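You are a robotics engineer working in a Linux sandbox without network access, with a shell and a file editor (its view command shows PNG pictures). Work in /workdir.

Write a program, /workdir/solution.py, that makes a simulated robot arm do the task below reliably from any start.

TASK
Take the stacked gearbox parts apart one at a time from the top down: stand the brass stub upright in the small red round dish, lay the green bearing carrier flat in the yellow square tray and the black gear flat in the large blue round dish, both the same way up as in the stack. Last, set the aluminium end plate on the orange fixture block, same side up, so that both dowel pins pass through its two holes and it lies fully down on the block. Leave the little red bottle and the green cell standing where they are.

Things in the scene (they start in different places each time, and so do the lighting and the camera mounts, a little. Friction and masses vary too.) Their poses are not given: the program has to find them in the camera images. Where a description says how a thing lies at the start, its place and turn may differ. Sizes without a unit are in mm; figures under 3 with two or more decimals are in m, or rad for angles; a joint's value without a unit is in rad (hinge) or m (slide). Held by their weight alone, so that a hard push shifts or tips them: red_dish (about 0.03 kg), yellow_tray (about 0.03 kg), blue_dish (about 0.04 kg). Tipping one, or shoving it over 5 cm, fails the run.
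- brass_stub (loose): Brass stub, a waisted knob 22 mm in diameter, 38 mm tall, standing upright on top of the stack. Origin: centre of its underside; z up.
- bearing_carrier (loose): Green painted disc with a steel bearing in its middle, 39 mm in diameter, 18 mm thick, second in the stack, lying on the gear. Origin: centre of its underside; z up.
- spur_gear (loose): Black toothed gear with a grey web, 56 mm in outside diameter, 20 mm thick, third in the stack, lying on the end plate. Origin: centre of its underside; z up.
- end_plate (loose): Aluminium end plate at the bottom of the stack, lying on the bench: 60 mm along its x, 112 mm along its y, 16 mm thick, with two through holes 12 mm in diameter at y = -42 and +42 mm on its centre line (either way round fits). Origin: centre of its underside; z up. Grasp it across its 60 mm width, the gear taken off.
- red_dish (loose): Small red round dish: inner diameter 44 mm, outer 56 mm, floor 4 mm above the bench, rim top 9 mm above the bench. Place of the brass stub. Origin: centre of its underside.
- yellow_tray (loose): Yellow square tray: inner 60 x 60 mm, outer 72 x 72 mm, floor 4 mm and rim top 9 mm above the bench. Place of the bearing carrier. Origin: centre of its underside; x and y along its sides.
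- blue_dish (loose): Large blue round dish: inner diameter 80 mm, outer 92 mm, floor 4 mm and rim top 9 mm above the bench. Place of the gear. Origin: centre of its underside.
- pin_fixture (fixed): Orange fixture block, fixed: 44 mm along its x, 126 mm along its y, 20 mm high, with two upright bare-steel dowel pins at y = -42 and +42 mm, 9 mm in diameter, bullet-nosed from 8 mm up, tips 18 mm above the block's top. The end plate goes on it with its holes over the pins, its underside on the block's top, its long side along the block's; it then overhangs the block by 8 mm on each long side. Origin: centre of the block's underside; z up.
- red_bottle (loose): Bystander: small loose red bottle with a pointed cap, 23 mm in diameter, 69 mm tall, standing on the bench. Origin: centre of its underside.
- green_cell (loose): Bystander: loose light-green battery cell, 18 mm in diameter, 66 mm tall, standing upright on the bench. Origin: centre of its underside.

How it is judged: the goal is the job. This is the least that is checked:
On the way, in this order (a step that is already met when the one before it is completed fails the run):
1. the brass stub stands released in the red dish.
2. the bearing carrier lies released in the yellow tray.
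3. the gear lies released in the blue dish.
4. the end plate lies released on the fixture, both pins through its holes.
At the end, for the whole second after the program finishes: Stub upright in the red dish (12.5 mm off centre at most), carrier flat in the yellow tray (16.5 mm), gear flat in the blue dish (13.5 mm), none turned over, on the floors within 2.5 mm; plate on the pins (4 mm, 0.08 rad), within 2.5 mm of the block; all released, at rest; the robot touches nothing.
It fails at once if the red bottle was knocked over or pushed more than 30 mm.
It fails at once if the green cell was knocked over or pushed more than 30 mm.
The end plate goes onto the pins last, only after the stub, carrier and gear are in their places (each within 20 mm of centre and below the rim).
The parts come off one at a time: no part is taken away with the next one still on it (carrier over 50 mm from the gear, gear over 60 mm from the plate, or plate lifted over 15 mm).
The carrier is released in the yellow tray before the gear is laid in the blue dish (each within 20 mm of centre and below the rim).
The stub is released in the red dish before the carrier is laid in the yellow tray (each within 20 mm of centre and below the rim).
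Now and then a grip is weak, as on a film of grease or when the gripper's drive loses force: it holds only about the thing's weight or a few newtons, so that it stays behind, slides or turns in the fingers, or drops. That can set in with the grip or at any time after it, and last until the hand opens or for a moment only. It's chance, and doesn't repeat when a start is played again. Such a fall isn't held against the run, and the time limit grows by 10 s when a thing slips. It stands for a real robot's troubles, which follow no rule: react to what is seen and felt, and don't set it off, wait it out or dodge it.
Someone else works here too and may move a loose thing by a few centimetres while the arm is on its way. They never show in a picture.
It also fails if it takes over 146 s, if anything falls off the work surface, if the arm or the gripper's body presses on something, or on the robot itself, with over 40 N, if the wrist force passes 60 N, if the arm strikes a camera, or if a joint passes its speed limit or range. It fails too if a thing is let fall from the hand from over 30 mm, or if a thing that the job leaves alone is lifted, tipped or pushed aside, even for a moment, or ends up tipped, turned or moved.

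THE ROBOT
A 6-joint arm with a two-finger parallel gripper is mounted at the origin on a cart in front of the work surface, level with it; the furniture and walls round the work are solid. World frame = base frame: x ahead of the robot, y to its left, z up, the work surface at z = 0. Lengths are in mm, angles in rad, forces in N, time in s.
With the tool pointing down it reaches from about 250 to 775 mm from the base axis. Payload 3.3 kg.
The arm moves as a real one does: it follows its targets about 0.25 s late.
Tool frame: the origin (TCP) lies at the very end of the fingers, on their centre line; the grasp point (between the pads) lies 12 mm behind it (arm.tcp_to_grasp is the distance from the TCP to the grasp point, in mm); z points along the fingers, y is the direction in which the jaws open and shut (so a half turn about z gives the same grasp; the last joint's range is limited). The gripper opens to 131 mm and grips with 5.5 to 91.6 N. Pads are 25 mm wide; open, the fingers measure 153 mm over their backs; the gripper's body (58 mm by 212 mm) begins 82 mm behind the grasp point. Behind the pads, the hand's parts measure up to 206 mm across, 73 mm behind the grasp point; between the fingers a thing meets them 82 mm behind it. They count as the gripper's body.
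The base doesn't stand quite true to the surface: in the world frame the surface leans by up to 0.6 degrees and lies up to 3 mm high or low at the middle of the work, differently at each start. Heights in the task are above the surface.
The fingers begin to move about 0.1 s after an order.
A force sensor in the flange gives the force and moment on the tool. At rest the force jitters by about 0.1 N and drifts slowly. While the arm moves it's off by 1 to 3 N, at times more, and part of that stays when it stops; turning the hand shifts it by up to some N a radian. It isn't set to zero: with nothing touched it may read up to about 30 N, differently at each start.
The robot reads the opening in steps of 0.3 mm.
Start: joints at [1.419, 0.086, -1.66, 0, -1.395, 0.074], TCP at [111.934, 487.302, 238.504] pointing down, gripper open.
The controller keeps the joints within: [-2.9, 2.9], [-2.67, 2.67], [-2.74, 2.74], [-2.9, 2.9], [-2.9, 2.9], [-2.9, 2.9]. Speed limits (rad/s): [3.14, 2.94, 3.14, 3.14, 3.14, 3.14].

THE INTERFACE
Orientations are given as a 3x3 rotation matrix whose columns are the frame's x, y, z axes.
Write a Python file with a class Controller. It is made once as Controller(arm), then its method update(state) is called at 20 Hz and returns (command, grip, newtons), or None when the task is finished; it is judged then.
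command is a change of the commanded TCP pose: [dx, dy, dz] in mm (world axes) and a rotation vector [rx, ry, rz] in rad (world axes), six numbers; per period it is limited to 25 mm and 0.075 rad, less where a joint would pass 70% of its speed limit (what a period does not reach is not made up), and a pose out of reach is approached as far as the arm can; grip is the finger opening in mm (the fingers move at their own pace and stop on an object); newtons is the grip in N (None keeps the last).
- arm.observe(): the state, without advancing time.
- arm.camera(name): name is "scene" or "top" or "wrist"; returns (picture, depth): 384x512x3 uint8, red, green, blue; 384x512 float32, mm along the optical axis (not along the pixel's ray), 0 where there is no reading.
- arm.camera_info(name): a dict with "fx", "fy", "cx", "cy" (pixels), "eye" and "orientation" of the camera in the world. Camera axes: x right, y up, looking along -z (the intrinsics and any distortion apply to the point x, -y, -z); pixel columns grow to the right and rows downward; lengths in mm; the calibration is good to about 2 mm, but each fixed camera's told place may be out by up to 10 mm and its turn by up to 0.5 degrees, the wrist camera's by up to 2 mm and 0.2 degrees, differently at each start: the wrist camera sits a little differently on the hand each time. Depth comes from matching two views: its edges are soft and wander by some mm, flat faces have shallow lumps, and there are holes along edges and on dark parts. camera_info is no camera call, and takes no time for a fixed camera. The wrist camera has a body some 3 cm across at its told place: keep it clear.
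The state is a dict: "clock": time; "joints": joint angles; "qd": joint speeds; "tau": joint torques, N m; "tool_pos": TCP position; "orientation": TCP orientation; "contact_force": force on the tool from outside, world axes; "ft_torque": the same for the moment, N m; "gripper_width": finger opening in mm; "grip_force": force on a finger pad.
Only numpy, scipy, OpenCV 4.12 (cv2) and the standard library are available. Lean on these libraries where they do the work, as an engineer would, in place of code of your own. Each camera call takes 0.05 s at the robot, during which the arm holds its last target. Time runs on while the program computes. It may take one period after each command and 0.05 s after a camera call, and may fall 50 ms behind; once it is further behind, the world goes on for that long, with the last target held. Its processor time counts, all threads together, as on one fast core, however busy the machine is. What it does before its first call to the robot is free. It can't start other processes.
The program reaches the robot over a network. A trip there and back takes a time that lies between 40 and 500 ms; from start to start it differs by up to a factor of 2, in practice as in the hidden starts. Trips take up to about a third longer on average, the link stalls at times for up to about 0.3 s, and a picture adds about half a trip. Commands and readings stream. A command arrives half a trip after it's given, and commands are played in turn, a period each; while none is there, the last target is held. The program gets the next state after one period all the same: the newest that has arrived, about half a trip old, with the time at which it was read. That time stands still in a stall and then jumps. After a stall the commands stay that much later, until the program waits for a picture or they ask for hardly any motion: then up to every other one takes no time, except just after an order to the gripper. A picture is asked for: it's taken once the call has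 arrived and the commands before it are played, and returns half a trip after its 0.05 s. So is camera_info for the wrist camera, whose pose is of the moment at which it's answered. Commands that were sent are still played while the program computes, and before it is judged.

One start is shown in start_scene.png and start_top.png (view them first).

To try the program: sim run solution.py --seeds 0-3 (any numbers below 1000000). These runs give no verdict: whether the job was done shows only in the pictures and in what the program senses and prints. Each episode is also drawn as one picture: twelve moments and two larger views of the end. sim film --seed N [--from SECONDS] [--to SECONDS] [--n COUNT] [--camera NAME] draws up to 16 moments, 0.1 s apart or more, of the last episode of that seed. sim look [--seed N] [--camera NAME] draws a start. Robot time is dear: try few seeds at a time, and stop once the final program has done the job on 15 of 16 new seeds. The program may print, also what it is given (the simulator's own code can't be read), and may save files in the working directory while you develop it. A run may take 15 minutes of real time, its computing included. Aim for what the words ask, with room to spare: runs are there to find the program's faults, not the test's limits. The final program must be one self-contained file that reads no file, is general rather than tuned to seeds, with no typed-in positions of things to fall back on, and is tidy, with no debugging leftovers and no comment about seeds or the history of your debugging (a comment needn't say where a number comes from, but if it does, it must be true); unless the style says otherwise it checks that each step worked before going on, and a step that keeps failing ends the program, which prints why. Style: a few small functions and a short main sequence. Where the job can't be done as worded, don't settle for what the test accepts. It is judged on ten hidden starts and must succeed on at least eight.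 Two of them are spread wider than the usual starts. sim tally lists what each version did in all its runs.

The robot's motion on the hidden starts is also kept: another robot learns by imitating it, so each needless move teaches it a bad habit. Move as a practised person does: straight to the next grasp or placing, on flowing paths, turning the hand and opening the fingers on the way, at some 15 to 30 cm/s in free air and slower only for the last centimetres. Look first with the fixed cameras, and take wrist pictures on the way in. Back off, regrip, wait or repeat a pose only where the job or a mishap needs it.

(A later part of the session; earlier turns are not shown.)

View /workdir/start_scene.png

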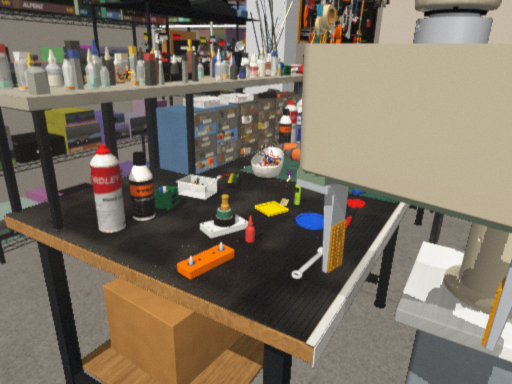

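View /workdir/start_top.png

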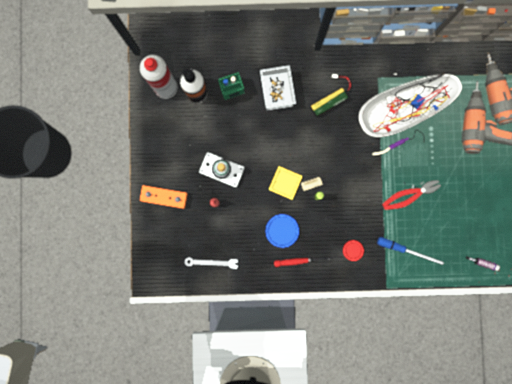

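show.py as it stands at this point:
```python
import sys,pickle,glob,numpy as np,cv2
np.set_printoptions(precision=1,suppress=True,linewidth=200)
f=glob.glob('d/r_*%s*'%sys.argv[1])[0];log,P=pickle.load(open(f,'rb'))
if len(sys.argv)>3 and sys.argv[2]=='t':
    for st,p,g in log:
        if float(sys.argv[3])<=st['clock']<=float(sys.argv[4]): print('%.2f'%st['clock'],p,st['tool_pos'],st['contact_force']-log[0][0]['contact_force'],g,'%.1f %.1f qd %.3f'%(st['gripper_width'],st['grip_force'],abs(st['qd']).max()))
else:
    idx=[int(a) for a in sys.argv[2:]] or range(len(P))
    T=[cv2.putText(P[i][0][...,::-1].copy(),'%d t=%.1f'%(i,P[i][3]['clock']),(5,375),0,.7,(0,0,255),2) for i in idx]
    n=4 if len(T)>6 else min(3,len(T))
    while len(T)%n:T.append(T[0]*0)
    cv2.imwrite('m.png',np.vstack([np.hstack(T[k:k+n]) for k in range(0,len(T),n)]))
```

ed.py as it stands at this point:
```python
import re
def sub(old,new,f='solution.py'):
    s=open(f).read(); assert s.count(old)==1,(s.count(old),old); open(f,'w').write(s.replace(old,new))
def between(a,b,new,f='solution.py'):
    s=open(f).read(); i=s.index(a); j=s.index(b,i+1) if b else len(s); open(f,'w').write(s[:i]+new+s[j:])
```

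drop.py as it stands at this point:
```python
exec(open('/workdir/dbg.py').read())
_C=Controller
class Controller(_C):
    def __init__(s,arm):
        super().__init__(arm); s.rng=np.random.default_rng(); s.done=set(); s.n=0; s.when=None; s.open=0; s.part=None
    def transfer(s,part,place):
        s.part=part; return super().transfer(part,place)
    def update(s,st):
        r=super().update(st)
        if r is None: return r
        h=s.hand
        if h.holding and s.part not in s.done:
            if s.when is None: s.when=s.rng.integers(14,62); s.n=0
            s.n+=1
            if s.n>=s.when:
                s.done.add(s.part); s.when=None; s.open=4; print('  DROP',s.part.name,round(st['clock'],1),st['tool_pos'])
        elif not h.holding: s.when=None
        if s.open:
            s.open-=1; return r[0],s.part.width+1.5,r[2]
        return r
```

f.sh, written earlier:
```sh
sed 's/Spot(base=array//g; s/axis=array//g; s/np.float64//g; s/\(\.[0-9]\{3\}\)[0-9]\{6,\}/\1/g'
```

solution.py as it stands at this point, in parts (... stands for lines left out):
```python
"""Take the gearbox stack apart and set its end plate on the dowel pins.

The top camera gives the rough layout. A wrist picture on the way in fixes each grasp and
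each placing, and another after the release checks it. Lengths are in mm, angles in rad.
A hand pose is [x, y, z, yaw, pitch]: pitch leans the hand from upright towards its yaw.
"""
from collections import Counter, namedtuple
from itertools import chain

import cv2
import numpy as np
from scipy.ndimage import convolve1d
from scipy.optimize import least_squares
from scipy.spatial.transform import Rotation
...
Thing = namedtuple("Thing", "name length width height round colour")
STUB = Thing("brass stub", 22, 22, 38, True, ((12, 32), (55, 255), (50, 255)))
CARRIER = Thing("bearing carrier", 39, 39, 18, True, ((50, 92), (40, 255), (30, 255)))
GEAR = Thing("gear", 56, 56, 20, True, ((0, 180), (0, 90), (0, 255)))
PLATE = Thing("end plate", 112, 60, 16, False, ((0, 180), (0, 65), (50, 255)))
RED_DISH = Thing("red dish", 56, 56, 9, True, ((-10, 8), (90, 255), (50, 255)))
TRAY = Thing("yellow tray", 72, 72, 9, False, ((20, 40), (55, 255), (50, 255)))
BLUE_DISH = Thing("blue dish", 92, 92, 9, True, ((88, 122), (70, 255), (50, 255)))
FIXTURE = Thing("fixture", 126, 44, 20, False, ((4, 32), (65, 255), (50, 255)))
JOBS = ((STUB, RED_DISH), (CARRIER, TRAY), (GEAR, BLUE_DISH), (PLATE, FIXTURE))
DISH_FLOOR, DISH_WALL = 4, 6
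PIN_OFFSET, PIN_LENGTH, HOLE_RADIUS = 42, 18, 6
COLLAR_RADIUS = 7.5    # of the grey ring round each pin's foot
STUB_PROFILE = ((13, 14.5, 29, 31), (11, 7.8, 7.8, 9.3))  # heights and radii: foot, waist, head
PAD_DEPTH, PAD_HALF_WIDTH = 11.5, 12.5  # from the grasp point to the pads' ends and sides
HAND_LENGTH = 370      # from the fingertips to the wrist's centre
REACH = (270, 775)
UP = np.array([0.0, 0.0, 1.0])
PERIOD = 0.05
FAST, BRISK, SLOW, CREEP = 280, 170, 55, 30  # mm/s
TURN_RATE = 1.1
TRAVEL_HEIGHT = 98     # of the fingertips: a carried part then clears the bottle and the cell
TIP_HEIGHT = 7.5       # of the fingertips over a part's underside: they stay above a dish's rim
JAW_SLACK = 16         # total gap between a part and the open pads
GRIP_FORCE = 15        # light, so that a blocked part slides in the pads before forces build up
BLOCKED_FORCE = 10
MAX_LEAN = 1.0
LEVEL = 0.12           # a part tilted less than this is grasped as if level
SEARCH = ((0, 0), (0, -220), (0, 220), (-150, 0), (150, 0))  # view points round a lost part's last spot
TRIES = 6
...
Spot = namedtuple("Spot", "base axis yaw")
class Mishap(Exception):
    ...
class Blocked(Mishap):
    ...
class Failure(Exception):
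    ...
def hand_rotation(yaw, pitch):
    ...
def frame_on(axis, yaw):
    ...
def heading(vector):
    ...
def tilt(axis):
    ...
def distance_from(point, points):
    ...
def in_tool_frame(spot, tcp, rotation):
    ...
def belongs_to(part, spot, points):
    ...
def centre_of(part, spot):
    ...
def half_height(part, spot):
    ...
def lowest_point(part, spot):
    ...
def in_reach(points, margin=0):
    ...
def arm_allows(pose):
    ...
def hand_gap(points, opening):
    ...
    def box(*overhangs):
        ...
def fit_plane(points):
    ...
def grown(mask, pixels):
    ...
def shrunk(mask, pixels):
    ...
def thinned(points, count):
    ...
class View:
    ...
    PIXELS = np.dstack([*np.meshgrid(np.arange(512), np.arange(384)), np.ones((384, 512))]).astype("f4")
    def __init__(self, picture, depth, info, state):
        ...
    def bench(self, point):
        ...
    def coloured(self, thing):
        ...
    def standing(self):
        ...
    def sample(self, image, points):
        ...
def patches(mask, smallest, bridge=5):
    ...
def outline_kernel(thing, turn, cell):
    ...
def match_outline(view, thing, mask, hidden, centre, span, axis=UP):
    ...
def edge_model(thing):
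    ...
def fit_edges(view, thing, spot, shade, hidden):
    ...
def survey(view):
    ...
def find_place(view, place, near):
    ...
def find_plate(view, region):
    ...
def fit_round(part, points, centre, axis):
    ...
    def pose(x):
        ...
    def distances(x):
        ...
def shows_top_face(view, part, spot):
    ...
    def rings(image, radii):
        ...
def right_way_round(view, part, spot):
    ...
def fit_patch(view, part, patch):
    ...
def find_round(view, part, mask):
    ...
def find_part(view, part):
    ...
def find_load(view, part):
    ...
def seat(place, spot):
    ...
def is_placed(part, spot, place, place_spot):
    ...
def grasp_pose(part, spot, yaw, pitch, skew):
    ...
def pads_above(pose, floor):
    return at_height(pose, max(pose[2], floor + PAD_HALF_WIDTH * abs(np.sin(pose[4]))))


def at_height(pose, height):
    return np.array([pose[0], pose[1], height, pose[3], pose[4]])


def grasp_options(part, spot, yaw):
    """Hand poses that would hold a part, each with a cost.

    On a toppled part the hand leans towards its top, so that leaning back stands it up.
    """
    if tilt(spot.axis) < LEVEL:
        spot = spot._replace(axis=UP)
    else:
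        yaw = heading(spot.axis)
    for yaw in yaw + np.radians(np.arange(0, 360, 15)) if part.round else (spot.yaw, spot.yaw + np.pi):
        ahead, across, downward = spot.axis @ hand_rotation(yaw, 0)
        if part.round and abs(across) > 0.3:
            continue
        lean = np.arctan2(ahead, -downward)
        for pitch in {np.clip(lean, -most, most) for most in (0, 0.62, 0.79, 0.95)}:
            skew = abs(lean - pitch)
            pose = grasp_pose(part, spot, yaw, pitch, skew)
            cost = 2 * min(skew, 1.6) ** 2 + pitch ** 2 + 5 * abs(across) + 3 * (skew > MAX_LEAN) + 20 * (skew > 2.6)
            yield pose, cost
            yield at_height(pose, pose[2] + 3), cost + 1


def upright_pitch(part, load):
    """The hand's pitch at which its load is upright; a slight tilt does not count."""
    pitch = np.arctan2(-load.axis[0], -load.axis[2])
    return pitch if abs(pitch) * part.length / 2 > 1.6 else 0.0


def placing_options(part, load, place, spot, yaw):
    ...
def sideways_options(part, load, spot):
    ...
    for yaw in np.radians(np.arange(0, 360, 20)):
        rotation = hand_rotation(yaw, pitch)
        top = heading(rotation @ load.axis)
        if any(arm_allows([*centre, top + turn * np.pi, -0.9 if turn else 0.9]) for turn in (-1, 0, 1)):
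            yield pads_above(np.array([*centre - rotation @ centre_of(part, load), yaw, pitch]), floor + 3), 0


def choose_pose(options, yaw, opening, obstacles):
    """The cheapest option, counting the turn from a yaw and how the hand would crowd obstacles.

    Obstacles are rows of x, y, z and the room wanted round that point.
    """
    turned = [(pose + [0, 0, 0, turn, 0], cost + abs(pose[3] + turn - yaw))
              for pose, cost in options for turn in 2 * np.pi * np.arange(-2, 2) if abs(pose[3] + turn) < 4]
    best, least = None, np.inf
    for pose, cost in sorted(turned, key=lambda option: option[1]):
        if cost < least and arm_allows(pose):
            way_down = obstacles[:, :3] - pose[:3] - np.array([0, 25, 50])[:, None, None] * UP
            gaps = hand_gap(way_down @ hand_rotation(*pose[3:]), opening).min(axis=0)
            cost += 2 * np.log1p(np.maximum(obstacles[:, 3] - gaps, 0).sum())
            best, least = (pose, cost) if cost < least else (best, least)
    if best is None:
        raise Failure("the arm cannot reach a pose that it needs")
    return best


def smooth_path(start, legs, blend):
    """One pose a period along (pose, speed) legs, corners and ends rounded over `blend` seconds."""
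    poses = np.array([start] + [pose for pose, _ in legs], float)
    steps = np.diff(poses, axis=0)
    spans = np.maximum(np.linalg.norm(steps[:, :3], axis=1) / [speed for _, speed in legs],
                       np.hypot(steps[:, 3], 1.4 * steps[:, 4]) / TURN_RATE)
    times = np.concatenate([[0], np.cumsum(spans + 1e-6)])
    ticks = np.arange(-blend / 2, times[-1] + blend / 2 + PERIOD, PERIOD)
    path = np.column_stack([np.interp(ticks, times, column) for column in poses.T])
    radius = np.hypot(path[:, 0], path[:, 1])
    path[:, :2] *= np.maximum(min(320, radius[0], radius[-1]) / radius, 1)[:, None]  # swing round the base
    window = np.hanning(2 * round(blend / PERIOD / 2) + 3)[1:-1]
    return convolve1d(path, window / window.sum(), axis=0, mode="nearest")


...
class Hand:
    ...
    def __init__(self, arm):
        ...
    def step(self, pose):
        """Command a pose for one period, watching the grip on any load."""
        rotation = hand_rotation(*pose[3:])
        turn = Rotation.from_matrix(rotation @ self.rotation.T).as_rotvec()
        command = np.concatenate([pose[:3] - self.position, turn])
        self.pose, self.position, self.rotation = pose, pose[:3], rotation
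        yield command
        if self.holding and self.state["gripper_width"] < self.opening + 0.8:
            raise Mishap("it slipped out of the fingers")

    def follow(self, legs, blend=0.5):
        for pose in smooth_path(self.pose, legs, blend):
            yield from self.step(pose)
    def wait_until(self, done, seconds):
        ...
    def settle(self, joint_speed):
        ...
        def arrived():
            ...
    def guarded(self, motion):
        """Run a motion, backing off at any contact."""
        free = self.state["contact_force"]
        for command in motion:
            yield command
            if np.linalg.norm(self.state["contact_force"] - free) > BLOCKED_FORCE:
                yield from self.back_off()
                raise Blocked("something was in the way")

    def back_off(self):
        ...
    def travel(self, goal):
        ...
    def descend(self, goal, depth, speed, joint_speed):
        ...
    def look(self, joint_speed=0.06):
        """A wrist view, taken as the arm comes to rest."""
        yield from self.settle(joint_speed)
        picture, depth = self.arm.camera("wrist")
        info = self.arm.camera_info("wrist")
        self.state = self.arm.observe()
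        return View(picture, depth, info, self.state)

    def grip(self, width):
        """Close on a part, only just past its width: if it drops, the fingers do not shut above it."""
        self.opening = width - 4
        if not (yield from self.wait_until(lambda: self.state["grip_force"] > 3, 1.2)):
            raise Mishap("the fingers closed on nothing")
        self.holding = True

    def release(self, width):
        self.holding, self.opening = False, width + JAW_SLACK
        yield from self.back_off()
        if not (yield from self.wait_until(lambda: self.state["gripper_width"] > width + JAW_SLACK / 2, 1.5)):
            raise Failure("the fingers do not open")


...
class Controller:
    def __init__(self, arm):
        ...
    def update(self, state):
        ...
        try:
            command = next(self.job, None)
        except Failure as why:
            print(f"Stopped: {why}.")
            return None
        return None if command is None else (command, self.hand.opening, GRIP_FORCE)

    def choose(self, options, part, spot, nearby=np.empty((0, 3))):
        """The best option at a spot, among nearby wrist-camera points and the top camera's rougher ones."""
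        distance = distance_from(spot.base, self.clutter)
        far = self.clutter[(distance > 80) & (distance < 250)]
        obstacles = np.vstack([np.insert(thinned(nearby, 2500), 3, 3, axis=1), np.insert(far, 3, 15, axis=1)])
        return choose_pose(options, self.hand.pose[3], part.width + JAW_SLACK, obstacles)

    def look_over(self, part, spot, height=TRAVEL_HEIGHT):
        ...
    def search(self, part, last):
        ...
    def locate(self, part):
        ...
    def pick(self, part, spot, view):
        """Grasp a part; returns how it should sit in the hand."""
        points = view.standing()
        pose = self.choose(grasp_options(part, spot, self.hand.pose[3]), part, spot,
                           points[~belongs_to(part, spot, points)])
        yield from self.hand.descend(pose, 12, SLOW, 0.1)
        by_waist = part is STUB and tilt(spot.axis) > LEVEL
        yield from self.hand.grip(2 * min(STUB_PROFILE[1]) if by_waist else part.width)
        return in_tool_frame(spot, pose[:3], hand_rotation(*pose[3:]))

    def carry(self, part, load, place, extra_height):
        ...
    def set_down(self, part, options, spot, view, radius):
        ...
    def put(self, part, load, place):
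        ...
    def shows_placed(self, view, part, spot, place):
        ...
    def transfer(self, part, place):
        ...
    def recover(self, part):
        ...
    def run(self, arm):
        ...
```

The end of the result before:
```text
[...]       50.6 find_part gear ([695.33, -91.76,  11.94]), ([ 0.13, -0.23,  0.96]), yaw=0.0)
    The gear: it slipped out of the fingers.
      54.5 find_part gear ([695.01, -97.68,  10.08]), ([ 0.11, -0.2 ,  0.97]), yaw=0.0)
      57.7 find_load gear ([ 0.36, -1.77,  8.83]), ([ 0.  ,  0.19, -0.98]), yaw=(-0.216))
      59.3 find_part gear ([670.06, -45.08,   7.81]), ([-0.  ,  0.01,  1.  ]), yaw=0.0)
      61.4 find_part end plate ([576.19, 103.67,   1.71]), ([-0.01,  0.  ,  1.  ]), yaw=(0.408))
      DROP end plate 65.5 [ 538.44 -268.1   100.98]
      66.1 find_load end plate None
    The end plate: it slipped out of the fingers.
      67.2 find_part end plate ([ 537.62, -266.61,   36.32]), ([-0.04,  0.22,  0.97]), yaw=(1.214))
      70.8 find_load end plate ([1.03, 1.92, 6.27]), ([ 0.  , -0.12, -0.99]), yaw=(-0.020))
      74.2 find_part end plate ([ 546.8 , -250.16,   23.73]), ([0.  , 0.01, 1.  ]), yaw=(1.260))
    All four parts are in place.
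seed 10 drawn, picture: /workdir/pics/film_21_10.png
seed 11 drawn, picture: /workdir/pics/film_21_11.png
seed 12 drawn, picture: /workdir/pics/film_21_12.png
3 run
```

```bash
cd /workdir; python3 show.py 770137896 t 73.7 76 ; python3 show.py 770137896;  sim film --seed 10 --from 73.5 --to 74.75 --n 6 --camera wrist; ls d | tail -4
```

```text
picture: /workdir/pics/part_0_10.png
s_1799216404104734631.pkl
s_1799216404471266963.pkl
s_1799216404519627194.pkl
s_1799216404817882511.pkl
Traceback (most recent call last):
  File "/workdir/show.py", line 3, in <module>
    f=glob.glob('d/r_*%s*'%sys.argv[1])[0];log,P=pickle.load(open(f,'rb'))
      ~~~~~~~~~~~~~~~~~~~~~~~~~~~~~~~~~^^^
IndexError: list index out of range
Traceback (most recent call last):
  File "/workdir/show.py", line 3, in <module>
    f=glob.glob('d/r_*%s*'%sys.argv[1])[0];log,P=pickle.load(open(f,'rb'))
      ~~~~~~~~~~~~~~~~~~~~~~~~~~~~~~~~~^^^
IndexError: list index out of range
```

```bash
cd /workdir; sim film --seed 10 --from 74.2 --to 74.75 --n 6 --camera scene
```

View /workdir/pics/part_0_10.png

```text
picture: /workdir/pics/part_1_10.png
```

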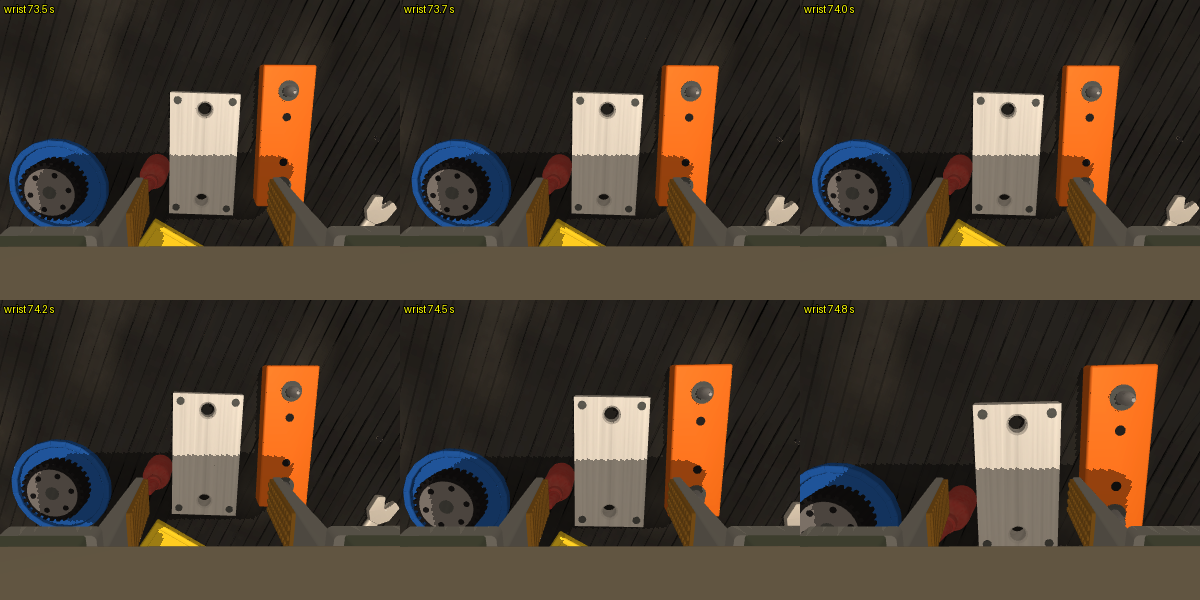

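```bash
cd /workdir; python3 show.py 704962406 t 39.1 40.8; echo; python3 show.py 636479490 t 51.4 53.2; python3 show.py 636479490 13 14 15 16 17 18 19 20 21 22 23
```

View /workdir/m.png

```text
39.12 [ 507.4 -137.6   20.5    1.1    0. ] [ 506.7 -137.9   33.2] [ 0.  -0.4  0.3] 72 72.1 0.0 qd 0.159
39.17 [ 507.4 -137.6   20.5    1.1    0. ] [ 506.8 -138.    29.9] [-0.   0.   0.5] 72 72.1 0.0 qd 0.128
39.23 [ 507.4 -137.6   20.5    1.1    0. ] [ 507.  -138.    27.3] [0.1 0.1 0. ] 52 72.1 0.0 qd 0.098
39.27 [ 507.4 -137.6   20.5    1.1    0. ] [ 507.2 -138.    25.5] [-0.2 -0.2  0.5] 52 72.1 0.0 qd 0.073
39.33 [ 507.4 -137.6   20.5    1.1    0. ] [ 507.3 -138.1   24.2] [-0.   0.5  0.6] 52 72.1 0.0 qd 0.053
39.38 [ 507.4 -137.6   20.5    1.1    0. ] [ 507.4 -138.1   23.3] [-0.6 -0.   0.6] 52 72.1 0.0 qd 0.035
39.42 [ 507.4 -137.6   20.5    1.1    0. ] [ 507.5 -138.1   22.7] [-1.  -0.2  0.4] 52 66.9 0.0 qd 0.026
39.48 [ 507.4 -137.6   20.5    1.1    0. ] [ 507.5 -138.1   22.3] [-2.6  1.1  1. ] 52 58.2 0.1 qd 0.036
39.52 [ 507.4 -137.6   20.5    1.1    0. ] [ 507.6 -138.1   22.1] [-1.9  0.1  8.6] 52 55.5 15.0 qd 0.003
39.58 [ 507.4 -137.6   20.5    1.1    0. ] [ 507.6 -138.1   22.1] [-2.2  0.3  8.9] 52 55.5 15.0 qd 0.001
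39.62 [ 507.4 -137.6   20.7    1.1    0. ] [ 507.6 -138.1   22.1] [-1.8  0.2  8.8] 52 55.5 15.0 qd 0.000
39.67 [ 507.4 -137.6   21.2    1.1    0. ] [ 507.6 -138.1   22. ] [-1.4  0.1  0.2] 52 55.8 8.5 qd 0.025
39.73 [ 507.4 -137.6   22.2    1.1    0. ] [ 507.8 -138.2   21.8] [-0.9 -0.   1.2] 52 55.8 4.8 qd 0.011
39.77 [ 507.4 -137.6   24.1    1.1    0. ] [ 507.8 -138.1   21.5] [-0.4 -0.5  1.1] 52 55.8 4.5 qd 0.007
39.83 [ 507.4 -137.6   27.3    1.1    0. ] [ 507.7 -137.9   21.3] [-0.4  0.   0.7] 52 55.8 4.5 qd 0.006
39.88 [ 507.4 -137.6   32.2    1.1    0. ] [ 507.7 -137.8   21.3] [-1.  -0.3  0.5] 52 55.8 4.5 qd 0.005
39.92 [ 507.4 -137.6   39.1    1.1    0. ] [ 507.7 -137.7   21.3] [-0.8 -0.5  0.7] 52 55.8 4.5 qd 0.004
39.98 [ 507.5 -137.7   47.7    1.1    0. ] [ 507.8 -137.6   21.3] [-1.1 -0.3  0.6] 52 55.8 4.5 qd 0.003
40.02 [ 507.8 -138.4   57.7    1.1    0. ] [ 507.7 -137.5   21.3] [ 0.4 -0.5  0.2] 52 55.8 4.5 qd 0.031
40.08 [ 508.8 -140.    67.9    1.1    0. ] [ 506.5 -137.2   21.9] [ 0.1  0.  -1. ] 52 55.8 4.5 qd 0.133
40.12 [ 510.5 -143.1   77.5    1.1    0. ] [ 504.7 -136.8   23.9] [-0.2  0.2 -1.7] 52 55.8 4.5 qd 0.194
40.17 [ 513.4 -148.1   85.5    1.1    0. ] [ 503.4 -136.6   28. ] [-0.9  0.2 -1.8] 52 55.8 4.5 qd 0.239
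40.23 [ 517.4 -155.1   91.3    1.1    0. ] [ 503.6 -136.6   34.3] [-0.5  0.6 -1.1] 52 54.1 0.0 qd 0.280
40.27 [ 517.4 -155.1   91.3    1.1    0. ] [ 505.  -136.9   42.6] [-0.4  0.2 -0.5] 72 52.8 0.0 qd 0.325
40.33 [ 517.4 -155.1   91.3    1.1    0. ] [ 507.  -137.3   51.8] [-0.5  0.1  0.2] 72 52.2 0.0 qd 0.344
40.38 [ 517.4 -155.1   91.3    1.1    0. ] [ 509.2 -138.4   60.8] [-1.3  0.5  0.7] 72 52.2 0.0 qd 0.352
40.42 [ 517.4 -155.1   91.3    1.1    0. ] [ 511.6 -140.8   69.2] [-1.   0.5  0.5] 72 52.0 0.0 qd 0.319
40.48 [ 517.4 -155.1   91.3    1.1    0. ] [ 514.1 -143.8   76.2] [0.6 0.5 0.6] 72 57.1 0.0 qd 0.248
40.52 [ 517.4 -155.1   91.3    1.1    0. ] [ 515.9 -146.5   81.3] [0.8 0.4 0.7] 72 65.8 0.0 qd 0.186
40.58 [ 517.4 -155.1   91.4    1.1    0. ] [ 516.9 -148.8   84.6] [0.3 0.1 0.8] 72 69.9 0.0 qd 0.135
40.62 [ 517.4 -155.1   91.6    1.1    0. ] [ 517.1 -150.5   86.6] [-0.3 -0.2  0.6] 72 71.3 0.0 qd 0.098
40.67 [ 517.4 -155.1   92.     1.1    0. ] [ 516.9 -151.7   87.8] [-0.3  0.1  0.4] 72 71.8 0.0 qd 0.069
40.73 [ 517.4 -155.1   93.1    1.1    0. ] [ 516.7 -152.5   88.6] [-0.2  0.1  0.1] 72 71.8 0.0 qd 0.047
40.77 [ 517.4 -155.1   94.9    1.1    0. ] [ 516.6 -153.1   89.2] [-0.7 -0.2 -0.2] 72 72.1 0.0 qd 0.034

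51.42 [697.1 -96.3  21.2   0.3   0.1] [694.9 -97.4  55.3] [-1.   1.5  0.3] 72 72.1 0.0 qd 0.196
51.47 [697.1 -96.3  19.8   0.3   0.1] [696.1 -97.4  48.9] [-0.2  0.7 -0.2] 72 72.1 0.0 qd 0.182
51.52 [697.1 -96.3  19.1   0.3   0.1] [697.4 -97.2  43.6] [-0.3  1.1 -0.2] 72 72.1 0.0 qd 0.163
51.57 [697.1 -96.3  18.8   0.3   0.1] [698.1 -97.   38.8] [0.1 1.2 0.7] 72 72.1 0.0 qd 0.144
51.62 [697.1 -96.3  18.8   0.3   0.1] [698.2 -96.8  34.5] [-0.5  1.2  0.5] 72 72.1 0.0 qd 0.120
51.67 [697.1 -96.3  18.8   0.3   0.1] [697.9 -96.5  30.7] [ 0.4  0.8 -0.1] 72 72.1 0.0 qd 0.099
51.72 [697.1 -96.3  18.8   0.3   0.1] [697.6 -96.3  27.5] [-0.   1.   0.1] 72 72.1 0.0 qd 0.079
51.77 [697.1 -96.3  18.8   0.3   0.1] [697.4 -96.2  25.1] [-0.6  0.7 -0. ] 52 72.1 0.0 qd 0.061
51.82 [697.1 -96.3  18.8   0.3   0.1] [697.3 -96.1  23.4] [-0.3  0.6  0.5] 52 72.1 0.0 qd 0.045
51.87 [697.1 -96.3  18.8   0.3   0.1] [697.3 -96.1  22.3] [-0.2  1.   0.3] 52 72.1 0.0 qd 0.032
51.92 [697.1 -96.3  18.8   0.3   0.1] [697.4 -96.1  21.5] [-0.3  1.3  0.4] 52 72.1 0.0 qd 0.022
51.97 [697.1 -96.3  18.8   0.3   0.1] [697.4 -96.1  21. ] [0.  1.  0.4] 52 68.3 0.0 qd 0.016
52.02 [697.1 -96.3  18.8   0.3   0.1] [697.4 -96.   20.7] [ 0.2  1.3 -0.2] 52 59.6 0.0 qd 0.007
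52.07 [697.1 -96.3  18.8   0.3   0.1] [697.5 -96.1  20.6] [-2.1  3.2 11. ] 52 54.9 14.9 qd 0.016
52.12 [697.1 -96.3  18.8   0.3   0.1] [697.5 -96.1  20.7] [-3.7  4.5 20.7] 52 54.4 18.7 qd 0.010
52.17 [697.1 -96.3  19.    0.3   0.1] [697.6 -96.1  20.7] [-3.7  3.8 20. ] 52 54.1 18.5 qd 0.004
52.22 [697.1 -96.3  19.5   0.3   0.1] [697.6 -96.   20.7] [-4.   4.  19.8] 52 54.1 18.5 qd 0.002
52.27 [697.1 -96.3  20.5   0.3   0.1] [697.6 -96.   20.7] [-3.6  3.8 19.8] 52 54.1 18.4 qd 0.001
52.32 [697.1 -96.3  22.4   0.3   0.1] [697.6 -96.   20.7] [-3.8  3.8 19.7] 52 54.1 18.4 qd 0.001
52.37 [697.1 -96.3  25.6   0.3   0.1] [697.6 -96.   20.7] [-3.7  3.7 19.9] 52 54.1 18.4 qd 0.002
52.42 [697.1 -96.3  30.5   0.3   0.1] [697.6 -96.   20.7] [-3.7  3.5 19.8] 52 54.1 18.4 qd 0.001
52.47 [697.1 -96.3  37.4   0.3   0.1] [697.6 -96.   20.7] [-3.7  3.7 20. ] 52 54.1 18.4 qd 0.001
52.52 [697.  -96.2  46.1   0.3   0.1] [697.6 -96.   20.7] [-4.1  4.1 20.1] 52 54.1 18.4 qd 0.000
52.57 [696.7 -95.6  56.1   0.3   0.1] [697.6 -96.   20.7] [-4.   3.8 19.6] 52 54.1 18.4 qd 0.001
52.62 [695.8 -94.1  66.5   0.3   0.1] [697.4 -96.   21. ] [-0.3  2.3  9.5] 52 54.1 14.0 qd 0.027
52.67 [694.1 -91.2  76.2   0.3   0.1] [696.7 -96.   22. ] [-0.   1.6  1.9] 52 53.0 3.7 qd 0.093
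52.72 [694.1 -91.2  76.2   0.3   0.1] [695.2 -95.9  24.2] [ 0.   0.9 -1.4] 72 52.2 0.0 qd 0.187
52.77 [694.1 -91.2  76.2   0.3   0.1] [693.8 -95.8  28.8] [-0.4  1.3 -1.4] 72 52.2 0.0 qd 0.227
52.82 [694.1 -91.2  76.2   0.3   0.1] [693.7 -95.8  36.1] [-0.5  1.  -0.9] 72 52.0 0.0 qd 0.224
52.87 [694.1 -91.2  76.2   0.3   0.1] [694.3 -95.5  45.5] [0.6 1.3 0.5] 72 52.0 0.0 qd 0.238
52.92 [694.1 -91.2  76.2   0.3   0.1] [695.1 -94.9  55. ] [-0.4  0.5  0.5] 72 55.8 0.0 qd 0.233
52.97 [694.1 -91.2  76.2   0.3   0.1] [695.8 -94.2  63.1] [-0.1  1.   1.7] 72 64.5 0.0 qd 0.185
53.02 [694.1 -91.2  76.3   0.3   0.1] [696.  -93.4  68.9] [-0.1  1.   1.2] 72 69.4 0.0 qd 0.124
53.07 [694.1 -91.2  76.5   0.3   0.1] [695.9 -92.6  72.2] [0.3 1.6 0.7] 72 71.0 0.0 qd 0.070
53.12 [694.1 -91.2  77.    0.3   0.1] [695.5 -92.1  74. ] [-0.2  1.1  0.8] 72 71.8 0.0 qd 0.044
53.17 [694.1 -91.2  78.    0.3   0.1] [695.1 -91.7  74.7] [-0.5  1.5  0.1] 72 71.8 0.0 qd 0.031
```

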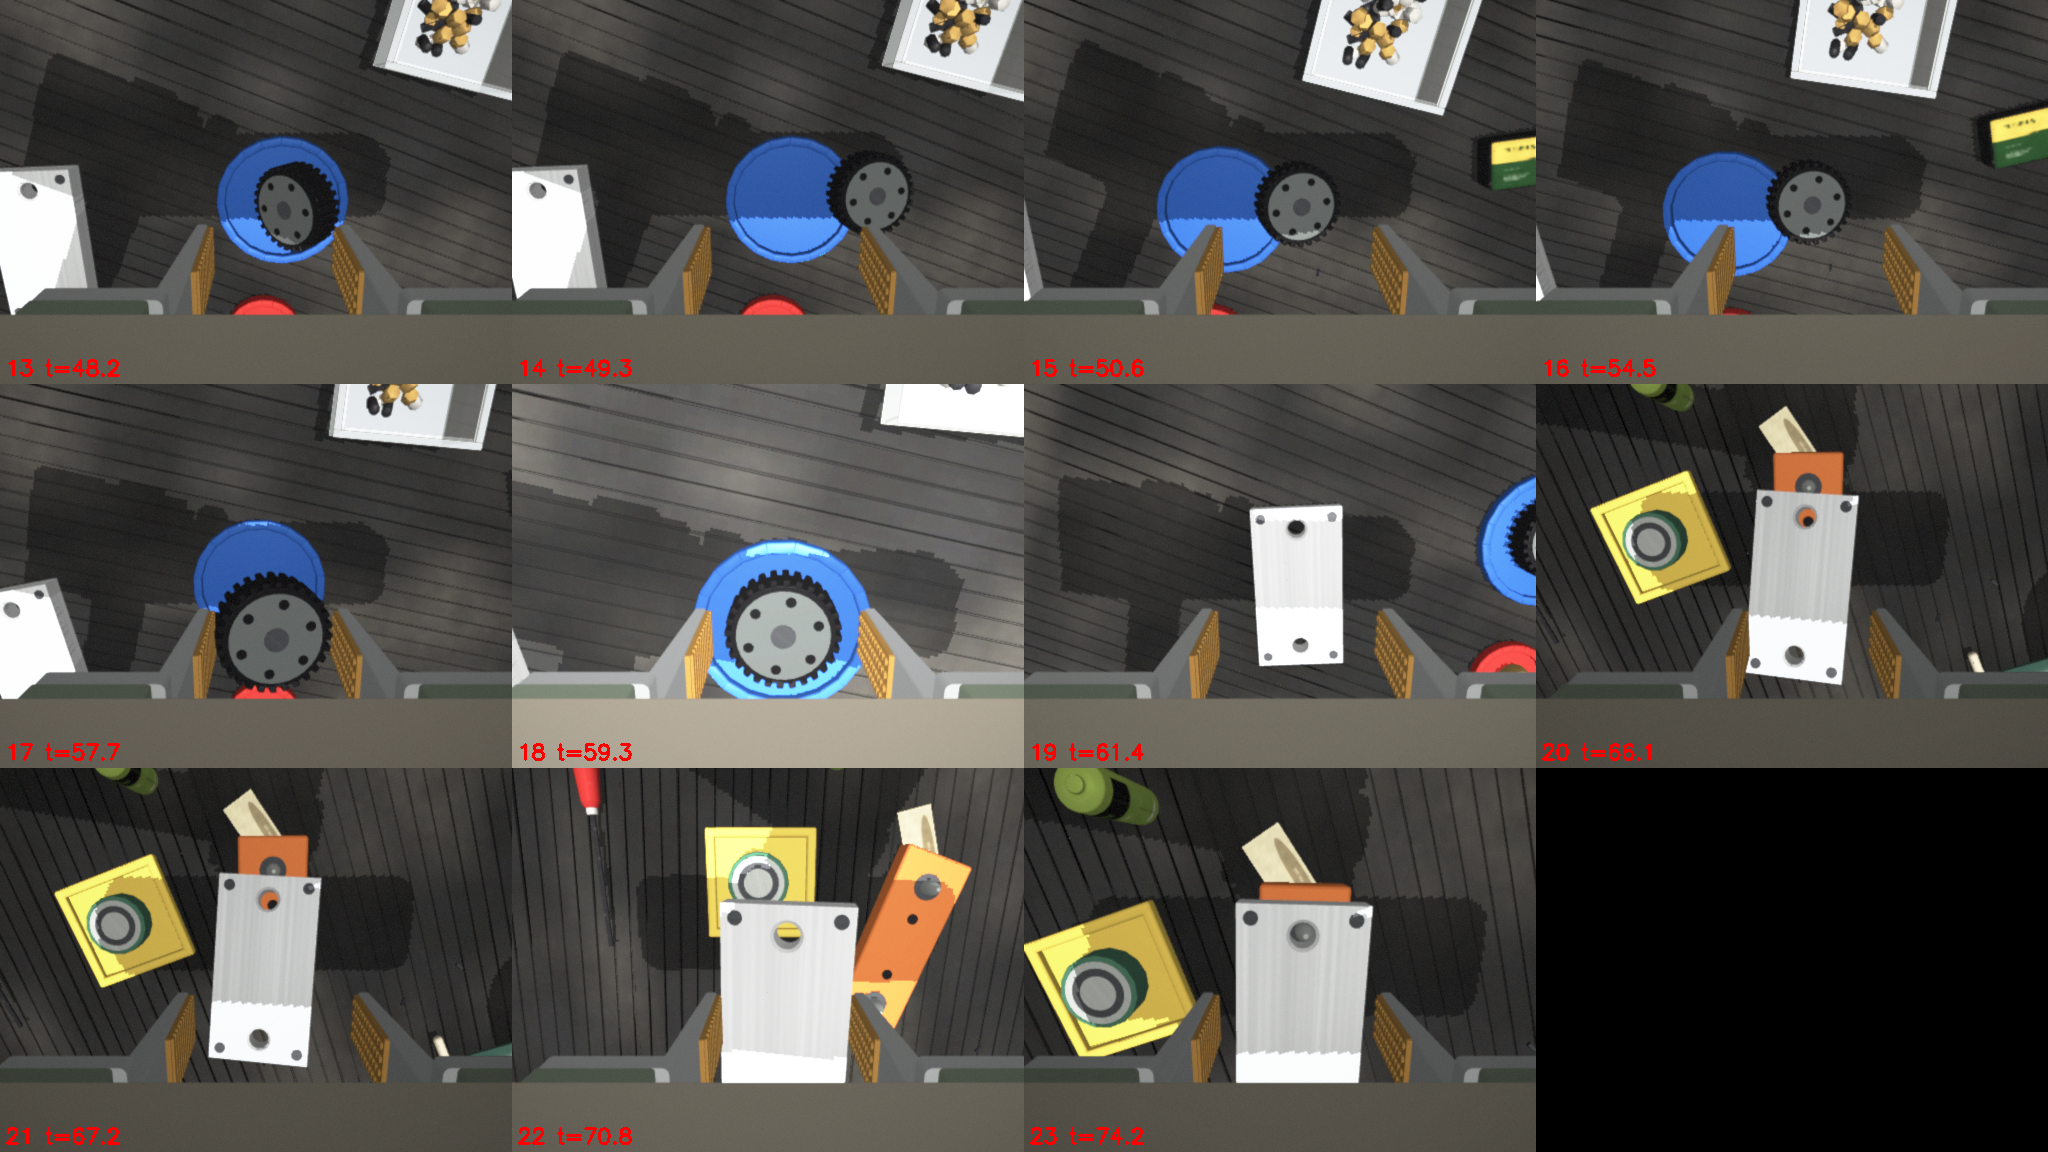

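```bash
cd /workdir; python3 - <<'E'
from ed import *
between("def grasp_options","def upright_pitch",'''def grasp_options(part, spot, yaw):
    """Hand poses that would hold a part, each with a cost.

    On a toppled part the hand leans towards its top, so that leaning back stands it up.
    """
    if tilt(spot.axis) < LEVEL:
        spot = spot._replace(axis=UP)
    else:
        yaw = heading(spot.axis)
    for yaw in yaw + np.radians(np.arange(0, 360, 15)) if part.round else (spot.yaw, spot.yaw + np.pi):
        ahead, across, downward = spot.axis @ hand_rotation(yaw, 0)
        if part.round and abs(across) > 0.3:
            continue
        lean = np.arctan2(ahead, -downward)
        for pitch in {np.clip(lean, -most, most) for most in (0, 0.62, 0.79, 0.95)}:
            skew = abs(lean - pitch)
            pose = grasp_pose(part, spot, yaw, pitch, skew)
            cost = 2 * min(skew, 1.6) ** 2 + pitch ** 2 + 15 * abs(across) + 3 * (skew > MAX_LEAN) + 20 * (skew > 2.6)
            for along, up in product((0,) if part.round else (0, -18, 18), (0, 3)):  # ways round an obstacle
                shift = along * hand_rotation(yaw, pitch)[:, 0] + up * UP
                yield pose + [*shift, 0, 0], cost + abs(along) / 9 + up / 3


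''')
between("def choose_pose","def smooth_path",'''def approach_gaps(pose, opening, points):
    """How close the hand comes to each point on its way down to a pose."""
    offsets = points[:, :3] - pose[:3] - np.multiply.outer([0, 25, 50], UP)[:, None]
    return hand_gap(offsets @ hand_rotation(*pose[3:]), opening).min(axis=0)


def choose_pose(options, yaw, opening, obstacles):
    """The cheapest option, counting the turn from a yaw and how the hand would crowd obstacles.

    Obstacles are rows of x, y, z and the room wanted round that point.
    """
    turned = [(pose + [0, 0, 0, turn, 0], cost + abs(pose[3] + turn - yaw))
              for pose, cost in options for turn in 2 * np.pi * np.arange(-2, 2) if abs(pose[3] + turn) < 4]
    best, least = None, np.inf
    for pose, cost in sorted(turned, key=lambda option: option[1]):
        if cost < least and arm_allows(pose):
            cost += 2.5 * np.log1p(np.maximum(obstacles[:, 3] - approach_gaps(pose, opening, obstacles), 0).sum())
            best, least = (pose, cost) if cost < least else (best, least)
    if best is None:
        raise Failure("the arm cannot reach a pose that it needs")
    return best


''')
sub("import chain","import chain, product")
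sub('''        yield command
        if self.holding and self.state["gripper_width"] < self.opening + 0.8:
            raise Mishap("it slipped out of the fingers")
''','''        yield command
        self.check_grip()

    def check_grip(self):
        if self.holding and self.state["gripper_width"] < self.opening + 0.8:
            raise Mishap("it slipped out of the fingers")
''')
sub('''        self.state = self.arm.observe()
        return View''','''        self.state = self.arm.observe()
        self.check_grip()
        return View''')
sub('''    def choose(self, options, part, spot, nearby=np.empty((0, 3))):''','''    def choose(self, options, part, spot, nearby=np.empty((0, 3)), slack=JAW_SLACK):''')
sub('''        obstacles = np.vstack([np.insert(thinned(nearby, 2500), 3, 3, axis=1), np.insert(far, 3, 15, axis=1)])
        return choose_pose(options, self.hand.pose[3], part.width + JAW_SLACK, obstacles)''','''        nearby = nearby[(distance_from(spot.base, nearby) < 80) | (nearby[:, 2] > 30)]
        obstacles = np.vstack([np.insert(thinned(nearby, 4000), 3, 3, axis=1), np.insert(far, 3, 15, axis=1)])
        return choose_pose(options, self.hand.pose[3], part.width + slack, obstacles)''')
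sub('''        pose = self.choose(grasp_options(part, spot, self.hand.pose[3]), part, spot,
                           points[~belongs_to(part, spot, points)])
''','''        points = points[~belongs_to(part, spot, points)]
        for slack, tolerated in ((JAW_SLACK, 3), (JAW_SLACK / 2, 25)):  # a few stray depth points are no obstacle
            pose = self.choose(grasp_options(part, spot, self.hand.pose[3]), part, spot, points, slack)
            if np.sum(approach_gaps(pose, part.width + slack, points) < 1) <= tolerated:
                break
        else:
            raise Failure(f"there is no room for the fingers beside the {part.name}")
        self.hand.opening = part.width + slack
''')
sub('''    def release(self, width):
        self.holding, self.opening = False, width + JAW_SLACK''','''    def release(self, width):
        self.holding, self.opening = False, width + JAW_SLACK''')
E
cat >> dbg.py <<'E'
_ag=G['approach_gaps']
def ag(pose,opening,points):
    r=_ag(pose,opening,points)
    if points.shape[1]==3: print('  grasp',pose,opening,'min gap %.1f'%r.min(initial=99),(r<1).sum())
    return r
G['approach_gaps']=ag
E
sim run drop.py --seeds 13-15 | sh f.sh | grep -v find_place
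```

```text
seed 13: ran (64.54 s, 0.68 s of it while the program computed)
  peaks (forces smoothed over 0.04 s; joint_speed as a share of its limit): {'wrist_N': 12.82, 'joint_speed': 0.36}; upsets: ['red_dish was moved 32 mm at 3.3 s']
  printed:
    /workdir/d/r_1799218756118488119.pkl
      4.5 find_part brass stub ([ 590.36, -190.87,   54.01]), ([0.01, 0.  , 1.  ]), yaw=0.0)
      grasp [ 590.36 -190.87   61.51    1.26    0.  ] 38 min gap 7.5 0
      7.4 find_load brass stub ([0.1 , 1.91, 8.58]), ([ 0.02,  0.02, -1.  ]), yaw=(-1.257))
      DROP brass stub 8.6 [ 522.27 -295.9    18.4 ]
      9.3 find_part brass stub ([ 524.17, -296.78,    4.41]), ([0.02, 0.02, 1.  ]), yaw=0.0)
      11.3 find_part bearing carrier ([ 591.03, -188.52,   36.92]), ([0.01, 0.  , 1.  ]), yaw=0.0)
      grasp [ 591.03 -188.52   44.42    1.26    0.  ] 55 min gap 7.1 0
      DROP bearing carrier 13.4 [ 599.69 -174.98   83.27]
    The bearing carrier: it slipped out of the fingers.
      15.3 find_part bearing carrier ([ 662.41, -139.32,    0.18]), ([0.02, 0.  , 1.  ]), yaw=0.0)
      16.5 find_part bearing carrier ([ 662.4 , -139.69,    1.04]), ([0.01, 0.  , 1.  ]), yaw=0.0)
      grasp [ 662.4  -139.69    8.54    1.26    0.  ] 55 min gap 32.6 0
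      19.9 find_load bearing carrier ([1.88, 2.53, 9.65]), ([ 0.01,  0.02, -1.  ]), yaw=(-1.255))
      21.6 find_part bearing carrier ([691.78, -10.22,   4.91]), ([0.01, 0.  , 1.  ]), yaw=0.0)
      23.8 find_part gear ([ 587.75, -192.6 ,   16.63]), ([ 0.01, -0.01,  1.  ]), yaw=0.0)
      grasp [ 587.75 -192.6    24.13    1.26    0.  ] 72 min gap 6.8 0
      27.2 find_load gear ([1.27, 2.49, 8.86]), ([ 0.  ,  0.01, -1.  ]), yaw=(-1.255))
      DROP gear 27.6 [565.38   1.49  96.15]
    The gear: it slipped out of the fingers.
      29.7 find_part gear ([631.54,   0.97,  10.78]), ([ 0.01, -0.  ,  1.  ]), yaw=0.0)
      31.1 find_part gear ([630.56,   0.6 ,   9.93]), ([ 0.01, -0.01,  1.  ]), yaw=0.0)
      grasp [630.56   0.6   17.43   0.73   0.  ] 72 min gap 6.8 0
      35.5 find_load gear ([0.48, 2.07, 9.15]), ([ 0.01,  0.  , -1.  ]), yaw=(-0.732))
      37.3 find_part gear ([562.6 ,  -2.81,   5.36]), ([ 0.01, -0.  ,  1.  ]), yaw=0.0)
      40.4 find_part end plate ([ 583.56, -194.44,    0.18]), ([0.01, 0.  , 1.  ]), yaw=(2.286))
      grasp [ 583.56 -194.44    4.68   -0.85    0.  ] 76 min gap 46.4 0
      DROP end plate 43.2 [ 549.54 -106.47   99.8 ]
    The end plate: it slipped out of the fingers.
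      45.9 find_part gear ([560.75,  -4.89,   5.21]), ([ 0.01, -0.01,  1.  ]), yaw=0.0)
      47.8 find_part end plate ([497.5 , -32.43,   7.28]), ([-0.17, -0.03,  0.98]), yaw=(1.710))
      grasp [497.22 -50.65  14.52  -1.43   0.  ] 76 min gap 3.4 0
    The end plate: it slipped out of the fingers.
      52.6 find_part end plate ([489.25, -33.28,   6.81]), ([-0.15, -0.02,  0.99]), yaw=(1.686))
      grasp [488.88 -51.44  14.14  -1.46  -0.  ] 76 min gap 3.2 0
    The end plate: it slipped out of the fingers.
      56.1 find_part end plate ([481.13, -33.47,   1.4 ]), ([0.01, 0.  , 1.  ]), yaw=(1.670))
      grasp [482.92 -51.38   5.9   -1.47   0.  ] 76 min gap 0.0 28
      grasp [482.92 -51.38   5.9   -1.47   0.  ] 68.0 min gap 0.0 11
      59.8 find_load end plate ([-17.72,   1.8 ,   7.25]), ([-0.04, -0.  , -1.  ]), yaw=(3.132))
      62.1 find_part end plate ([448.02,  85.61,  21.82]), ([0.01, 0.  , 1.  ]), yaw=(1.570))
    All four parts are in place.
seed 14: ran (114.93 s, 0.61 s of it while the program computed)
  peaks (forces smoothed over 0.04 s; joint_speed as a share of its limit): {'wrist_N': 8.76, 'joint_speed': 0.36}
  printed:
    /workdir/d/r_1799218756118310973.pkl
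      4.3 find_part brass stub ([ 468.52, -258.69,   54.27]), ([-0.01,  0.04,  1.  ]), yaw=0.0)
      grasp [ 468.52 -258.69   61.77    1.94    0.  ] 38 min gap 7.0 0
      8.5 find_load brass stub ([1.36, 0.43, 8.62]), ([ 0.01,  0.03, -1.  ]), yaw=(-1.413))
      DROP brass stub 8.8 [708.51  82.47  98.59]
    The brass stub: it slipped out of the fingers.
      10.7 find_part brass stub ([675.37, 110.24,  12.36]), ([-0.99,  0.11, -0.03]), yaw=0.0)
      13.3 find_part brass stub ([674.26, 105.05,  11.4 ]), ([-0.99,  0.13, -0.06]), yaw=0.0)
      14.1 find_part brass stub ([674.8 , 102.17,  11.75]), ([-0.99,  0.16, -0.06]), yaw=0.0)
      grasp [662.98 104.1    1.88  -0.16   0.  ] 38 min gap 10.5 0
    The brass stub: it had to be laid on its side for a second grasp.
      20.6 find_part brass stub ([667.43,  93.34,  11.44]), ([-0.71,  0.7 , -0.04]), yaw=0.0)
      21.6 find_part brass stub ([668.54,  92.93,  10.54]), ([-0.71,  0.71, -0.03]), yaw=0.0)
      grasp [657.18 106.76   9.07  -0.52  -0.62] 38 min gap 3.4 0
      27.7 find_load brass stub ([16.32,  3.73, 10.23]), ([-0.84, -0.1 , -0.54]), yaw=(1.567))
    The brass stub: it had to be laid on its side for a second grasp.
      33.4 find_part brass stub ([662.63,  90.28,   9.72]), ([-0.43,  0.9 , -0.02]), yaw=0.0)
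      grasp [658.35 105.03  14.49  -0.87  -0.95] 38 min gap 4.5 0
      39.9 find_load brass stub ([ 5.56,  6.18, 15.09]), ([-0.6 , -0.21, -0.77]), yaw=(1.390))
      43.2 find_part brass stub ([710.81,  71.12,   4.26]), ([ 0.  , -0.03,  1.  ]), yaw=0.0)
      46.0 find_part bearing carrier ([ 466.4 , -257.71,   36.71]), ([-0.,  0.,  1.]), yaw=0.0)
      grasp [ 466.4  -257.71   44.21   -1.2     0.  ] 55 min gap 8.1 0
      DROP bearing carrier 48.1 [ 471.82 -243.38   84.29]
    The bearing carrier: it slipped out of the fingers.
      50.2 find_part bearing carrier ([ 497.19, -183.83,    1.03]), ([-0.,  0.,  1.]), yaw=0.0)
      grasp [ 497.19 -183.83    8.53   -1.73    0.  ] 55 min gap 7.1 0
      55.4 find_load bearing carrier ([-2.13,  1.27,  8.95]), ([ 0.,  0., -1.]), yaw=(1.728))
      57.1 find_part bearing carrier None
    The bearing carrier: it does not lie properly on the yellow tray.
      58.5 find_part bearing carrier None
      60.0 find_part bearing carrier None
      61.8 find_part bearing carrier None
      64.3 find_part bearing carrier None
      66.3 find_part bearing carrier ([570.46,  77.79,   3.9 ]), ([-0.11, -0.  ,  0.99]), yaw=0.0)
      67.9 find_part bearing carrier None
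      69.4 find_part bearing carrier None
      71.2 find_part bearing carrier None
      73.8 find_part bearing carrier None
      75.7 find_part bearing carrier ([581.54,  82.25,   2.7 ]), ([0.05, 0.08, 1.  ]), yaw=0.0)
      77.4 find_part bearing carrier None
      78.9 find_part bearing carrier None
      80.7 find_part bearing carrier None
      83.2 find_part bearing carrier None
      85.2 find_part bearing carrier ([581.67,  83.8 ,   4.12]), ([-0.02,  0.03,  1.  ]), yaw=0.0)
      86.9 find_part bearing carrier None
      88.3 find_part bearing carrier None
      90.1 find_part bearing carrier None
      92.7 find_part bearing carrier None
      94.6 find_part bearing carrier ([566.94,  80.72,   3.86]), ([-0.04,  0.01,  1.  ]), yaw=0.0)
      96.3 find_part bearing carrier None
      97.8 find_part bearing carrier None
      99.5 find_part bearing carrier None
      102.1 find_part bearing carrier None
      104.0 find_part bearing carrier ([576.45,  86.3 ,   4.3 ]), ([-0.1 ,  0.01,  0.99]), yaw=0.0)
      105.7 find_part bearing carrier None
      107.2 find_part bearing carrier None
      109.0 find_part bearing carrier None
      111.6 find_part bearing carrier None
      113.5 find_part bearing carrier ([582.99,  84.32,   4.96]), ([-0.06,  0.01,  1.  ]), yaw=0.0)
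    Stopped: the bearing carrier does not stay in sight.
seed 15: ran (82.32 s, 1.08 s of it while the program computed)
  peaks (forces smoothed over 0.04 s; joint_speed as a share of its limit): {'wrist_N': 9.31, 'joint_speed': 0.68}
  printed:
    /workdir/d/r_1799218756169505319.pkl
      3.3 find_part brass stub ([506.24, 157.33,  53.49]), ([-0.02,  0.02,  1.  ]), yaw=0.0)
      grasp [506.24 157.33  60.99   0.1    0.  ] 38 min gap 7.4 0
      DROP brass stub 5.5 [504.36 154.84  74.4 ]
    The brass stub: it slipped out of the fingers.
      7.4 find_part brass stub ([572.21,  69.93,   9.96]), ([-0.9 , -0.44,  0.01]), yaw=0.0)
      9.1 find_part brass stub ([568.49,  77.15,   9.38]), ([-0.89, -0.46, -0.02]), yaw=0.0)
      10.0 find_part brass stub ([567.93,  81.05,  11.72]), ([-0.88, -0.47, -0.03]), yaw=0.0)
      11.0 find_part brass stub ([567.68,  80.32,  10.55]), ([-0.87, -0.49, -0.03]), yaw=0.0)
      grasp [552.17  74.09  10.69   0.77  -0.79] 38 min gap 4.1 0
      17.8 find_load brass stub ([11.36,  3.23, 12.08]), ([-0.72, -0.17, -0.67]), yaw=(-1.815))
      21.6 find_part brass stub ([597.4 ,  44.97,   2.87]), ([0.01, 0.02, 1.  ]), yaw=0.0)
    The brass stub: it does not lie properly on the red dish.
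      24.4 find_part brass stub ([596.33,  45.25,   2.61]), ([ 0.03, -0.01,  1.  ]), yaw=0.0)
      27.2 find_part bearing carrier ([503.59, 159.34,  36.68]), ([ 0.02, -0.  ,  1.  ]), yaw=0.0)
      grasp [503.59 159.34  44.18   0.1    0.  ] 55 min gap 8.4 0
      DROP bearing carrier 30.1 [544.27 -19.49 103.05]
    The bearing carrier: it slipped out of the fingers.
      32.3 find_part bearing carrier None
      33.9 find_part bearing carrier ([515.1 , -95.83,  18.95]), ([ 0.82, -0.57, -0.02]), yaw=0.0)
      35.8 find_part bearing carrier ([516.3 , -96.37,  17.01]), ([ 0.81, -0.59, -0.01]), yaw=0.0)
      grasp [ 529.51 -105.93    9.66   -0.63    0.79] 55 min gap 12.6 0
      42.2 find_load bearing carrier ([-14.7 ,  -1.28,   6.39]), ([ 0.7 , -0.01, -0.72]), yaw=(1.149))
      46.9 find_part bearing carrier ([ 599.55, -280.8 ,    1.19]), ([ 0.  , -0.01,  1.  ]), yaw=0.0)
      50.1 find_part gear ([501.06, 158.61,  16.02]), ([ 0.01, -0.01,  1.  ]), yaw=0.0)
      grasp [501.06 158.61  23.52   0.1    0.  ] 72 min gap 10.9 0
      DROP gear 53.1 [546.11  30.92 101.39]
    The gear: it slipped out of the fingers.
      55.0 find_part gear ([595.32, -80.8 ,   4.47]), ([-0.01,  0.18,  0.98]), yaw=0.0)
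      grasp [595.23 -79.44  11.84   1.64   0.18] 72 min gap 15.9 0
      60.8 find_load gear ([ 1.4 , -0.34,  8.8 ]), ([ 0.02,  0.  , -1.  ]), yaw=(-1.634))
      62.6 find_part gear ([ 597.41, -137.12,    2.22]), ([-0.,  0.,  1.]), yaw=0.0)
      65.7 find_part end plate ([504.83, 159.18,  -0.45]), ([ 0.  , -0.01,  1.  ]), yaw=(0.126))
      grasp [504.83 159.18   4.05   0.13   0.  ] 76 min gap 57.5 0
      DROP end plate 69.9 [449.1   52.62  98.57]
      70.2 find_load end plate ([ 0.96, -1.09,  5.29]), ([-0.  ,  0.01, -1.  ]), yaw=(3.141))
    The end plate: it slipped out of the fingers.
      72.2 find_part end plate ([537.23,  68.19,  -1.15]), ([-0.  , -0.01,  1.  ]), yaw=(2.014))
      73.8 find_part end plate ([538.85,  67.33,  -0.7 ]), ([ 0.  , -0.01,  1.  ]), yaw=(2.014))
      grasp [538.85  67.33   3.8   -1.13   0.  ] 76 min gap 10.7 0
      77.5 find_load end plate ([ 0.76, -1.07,  5.69]), ([ 0.  ,  0.01, -1.  ]), yaw=(3.136))
      79.8 find_part end plate ([462.95,  20.32,  19.14]), ([ 0.  , -0.01,  1.  ]), yaw=(2.007))
    All four parts are in place.
seed 13 drawn, picture: /workdir/pics/film_24_13.png
seed 14 drawn, picture: /workdir/pics/film_24_14.png
seed 15 drawn, picture: /workdir/pics/film_24_15.png
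3 run
```

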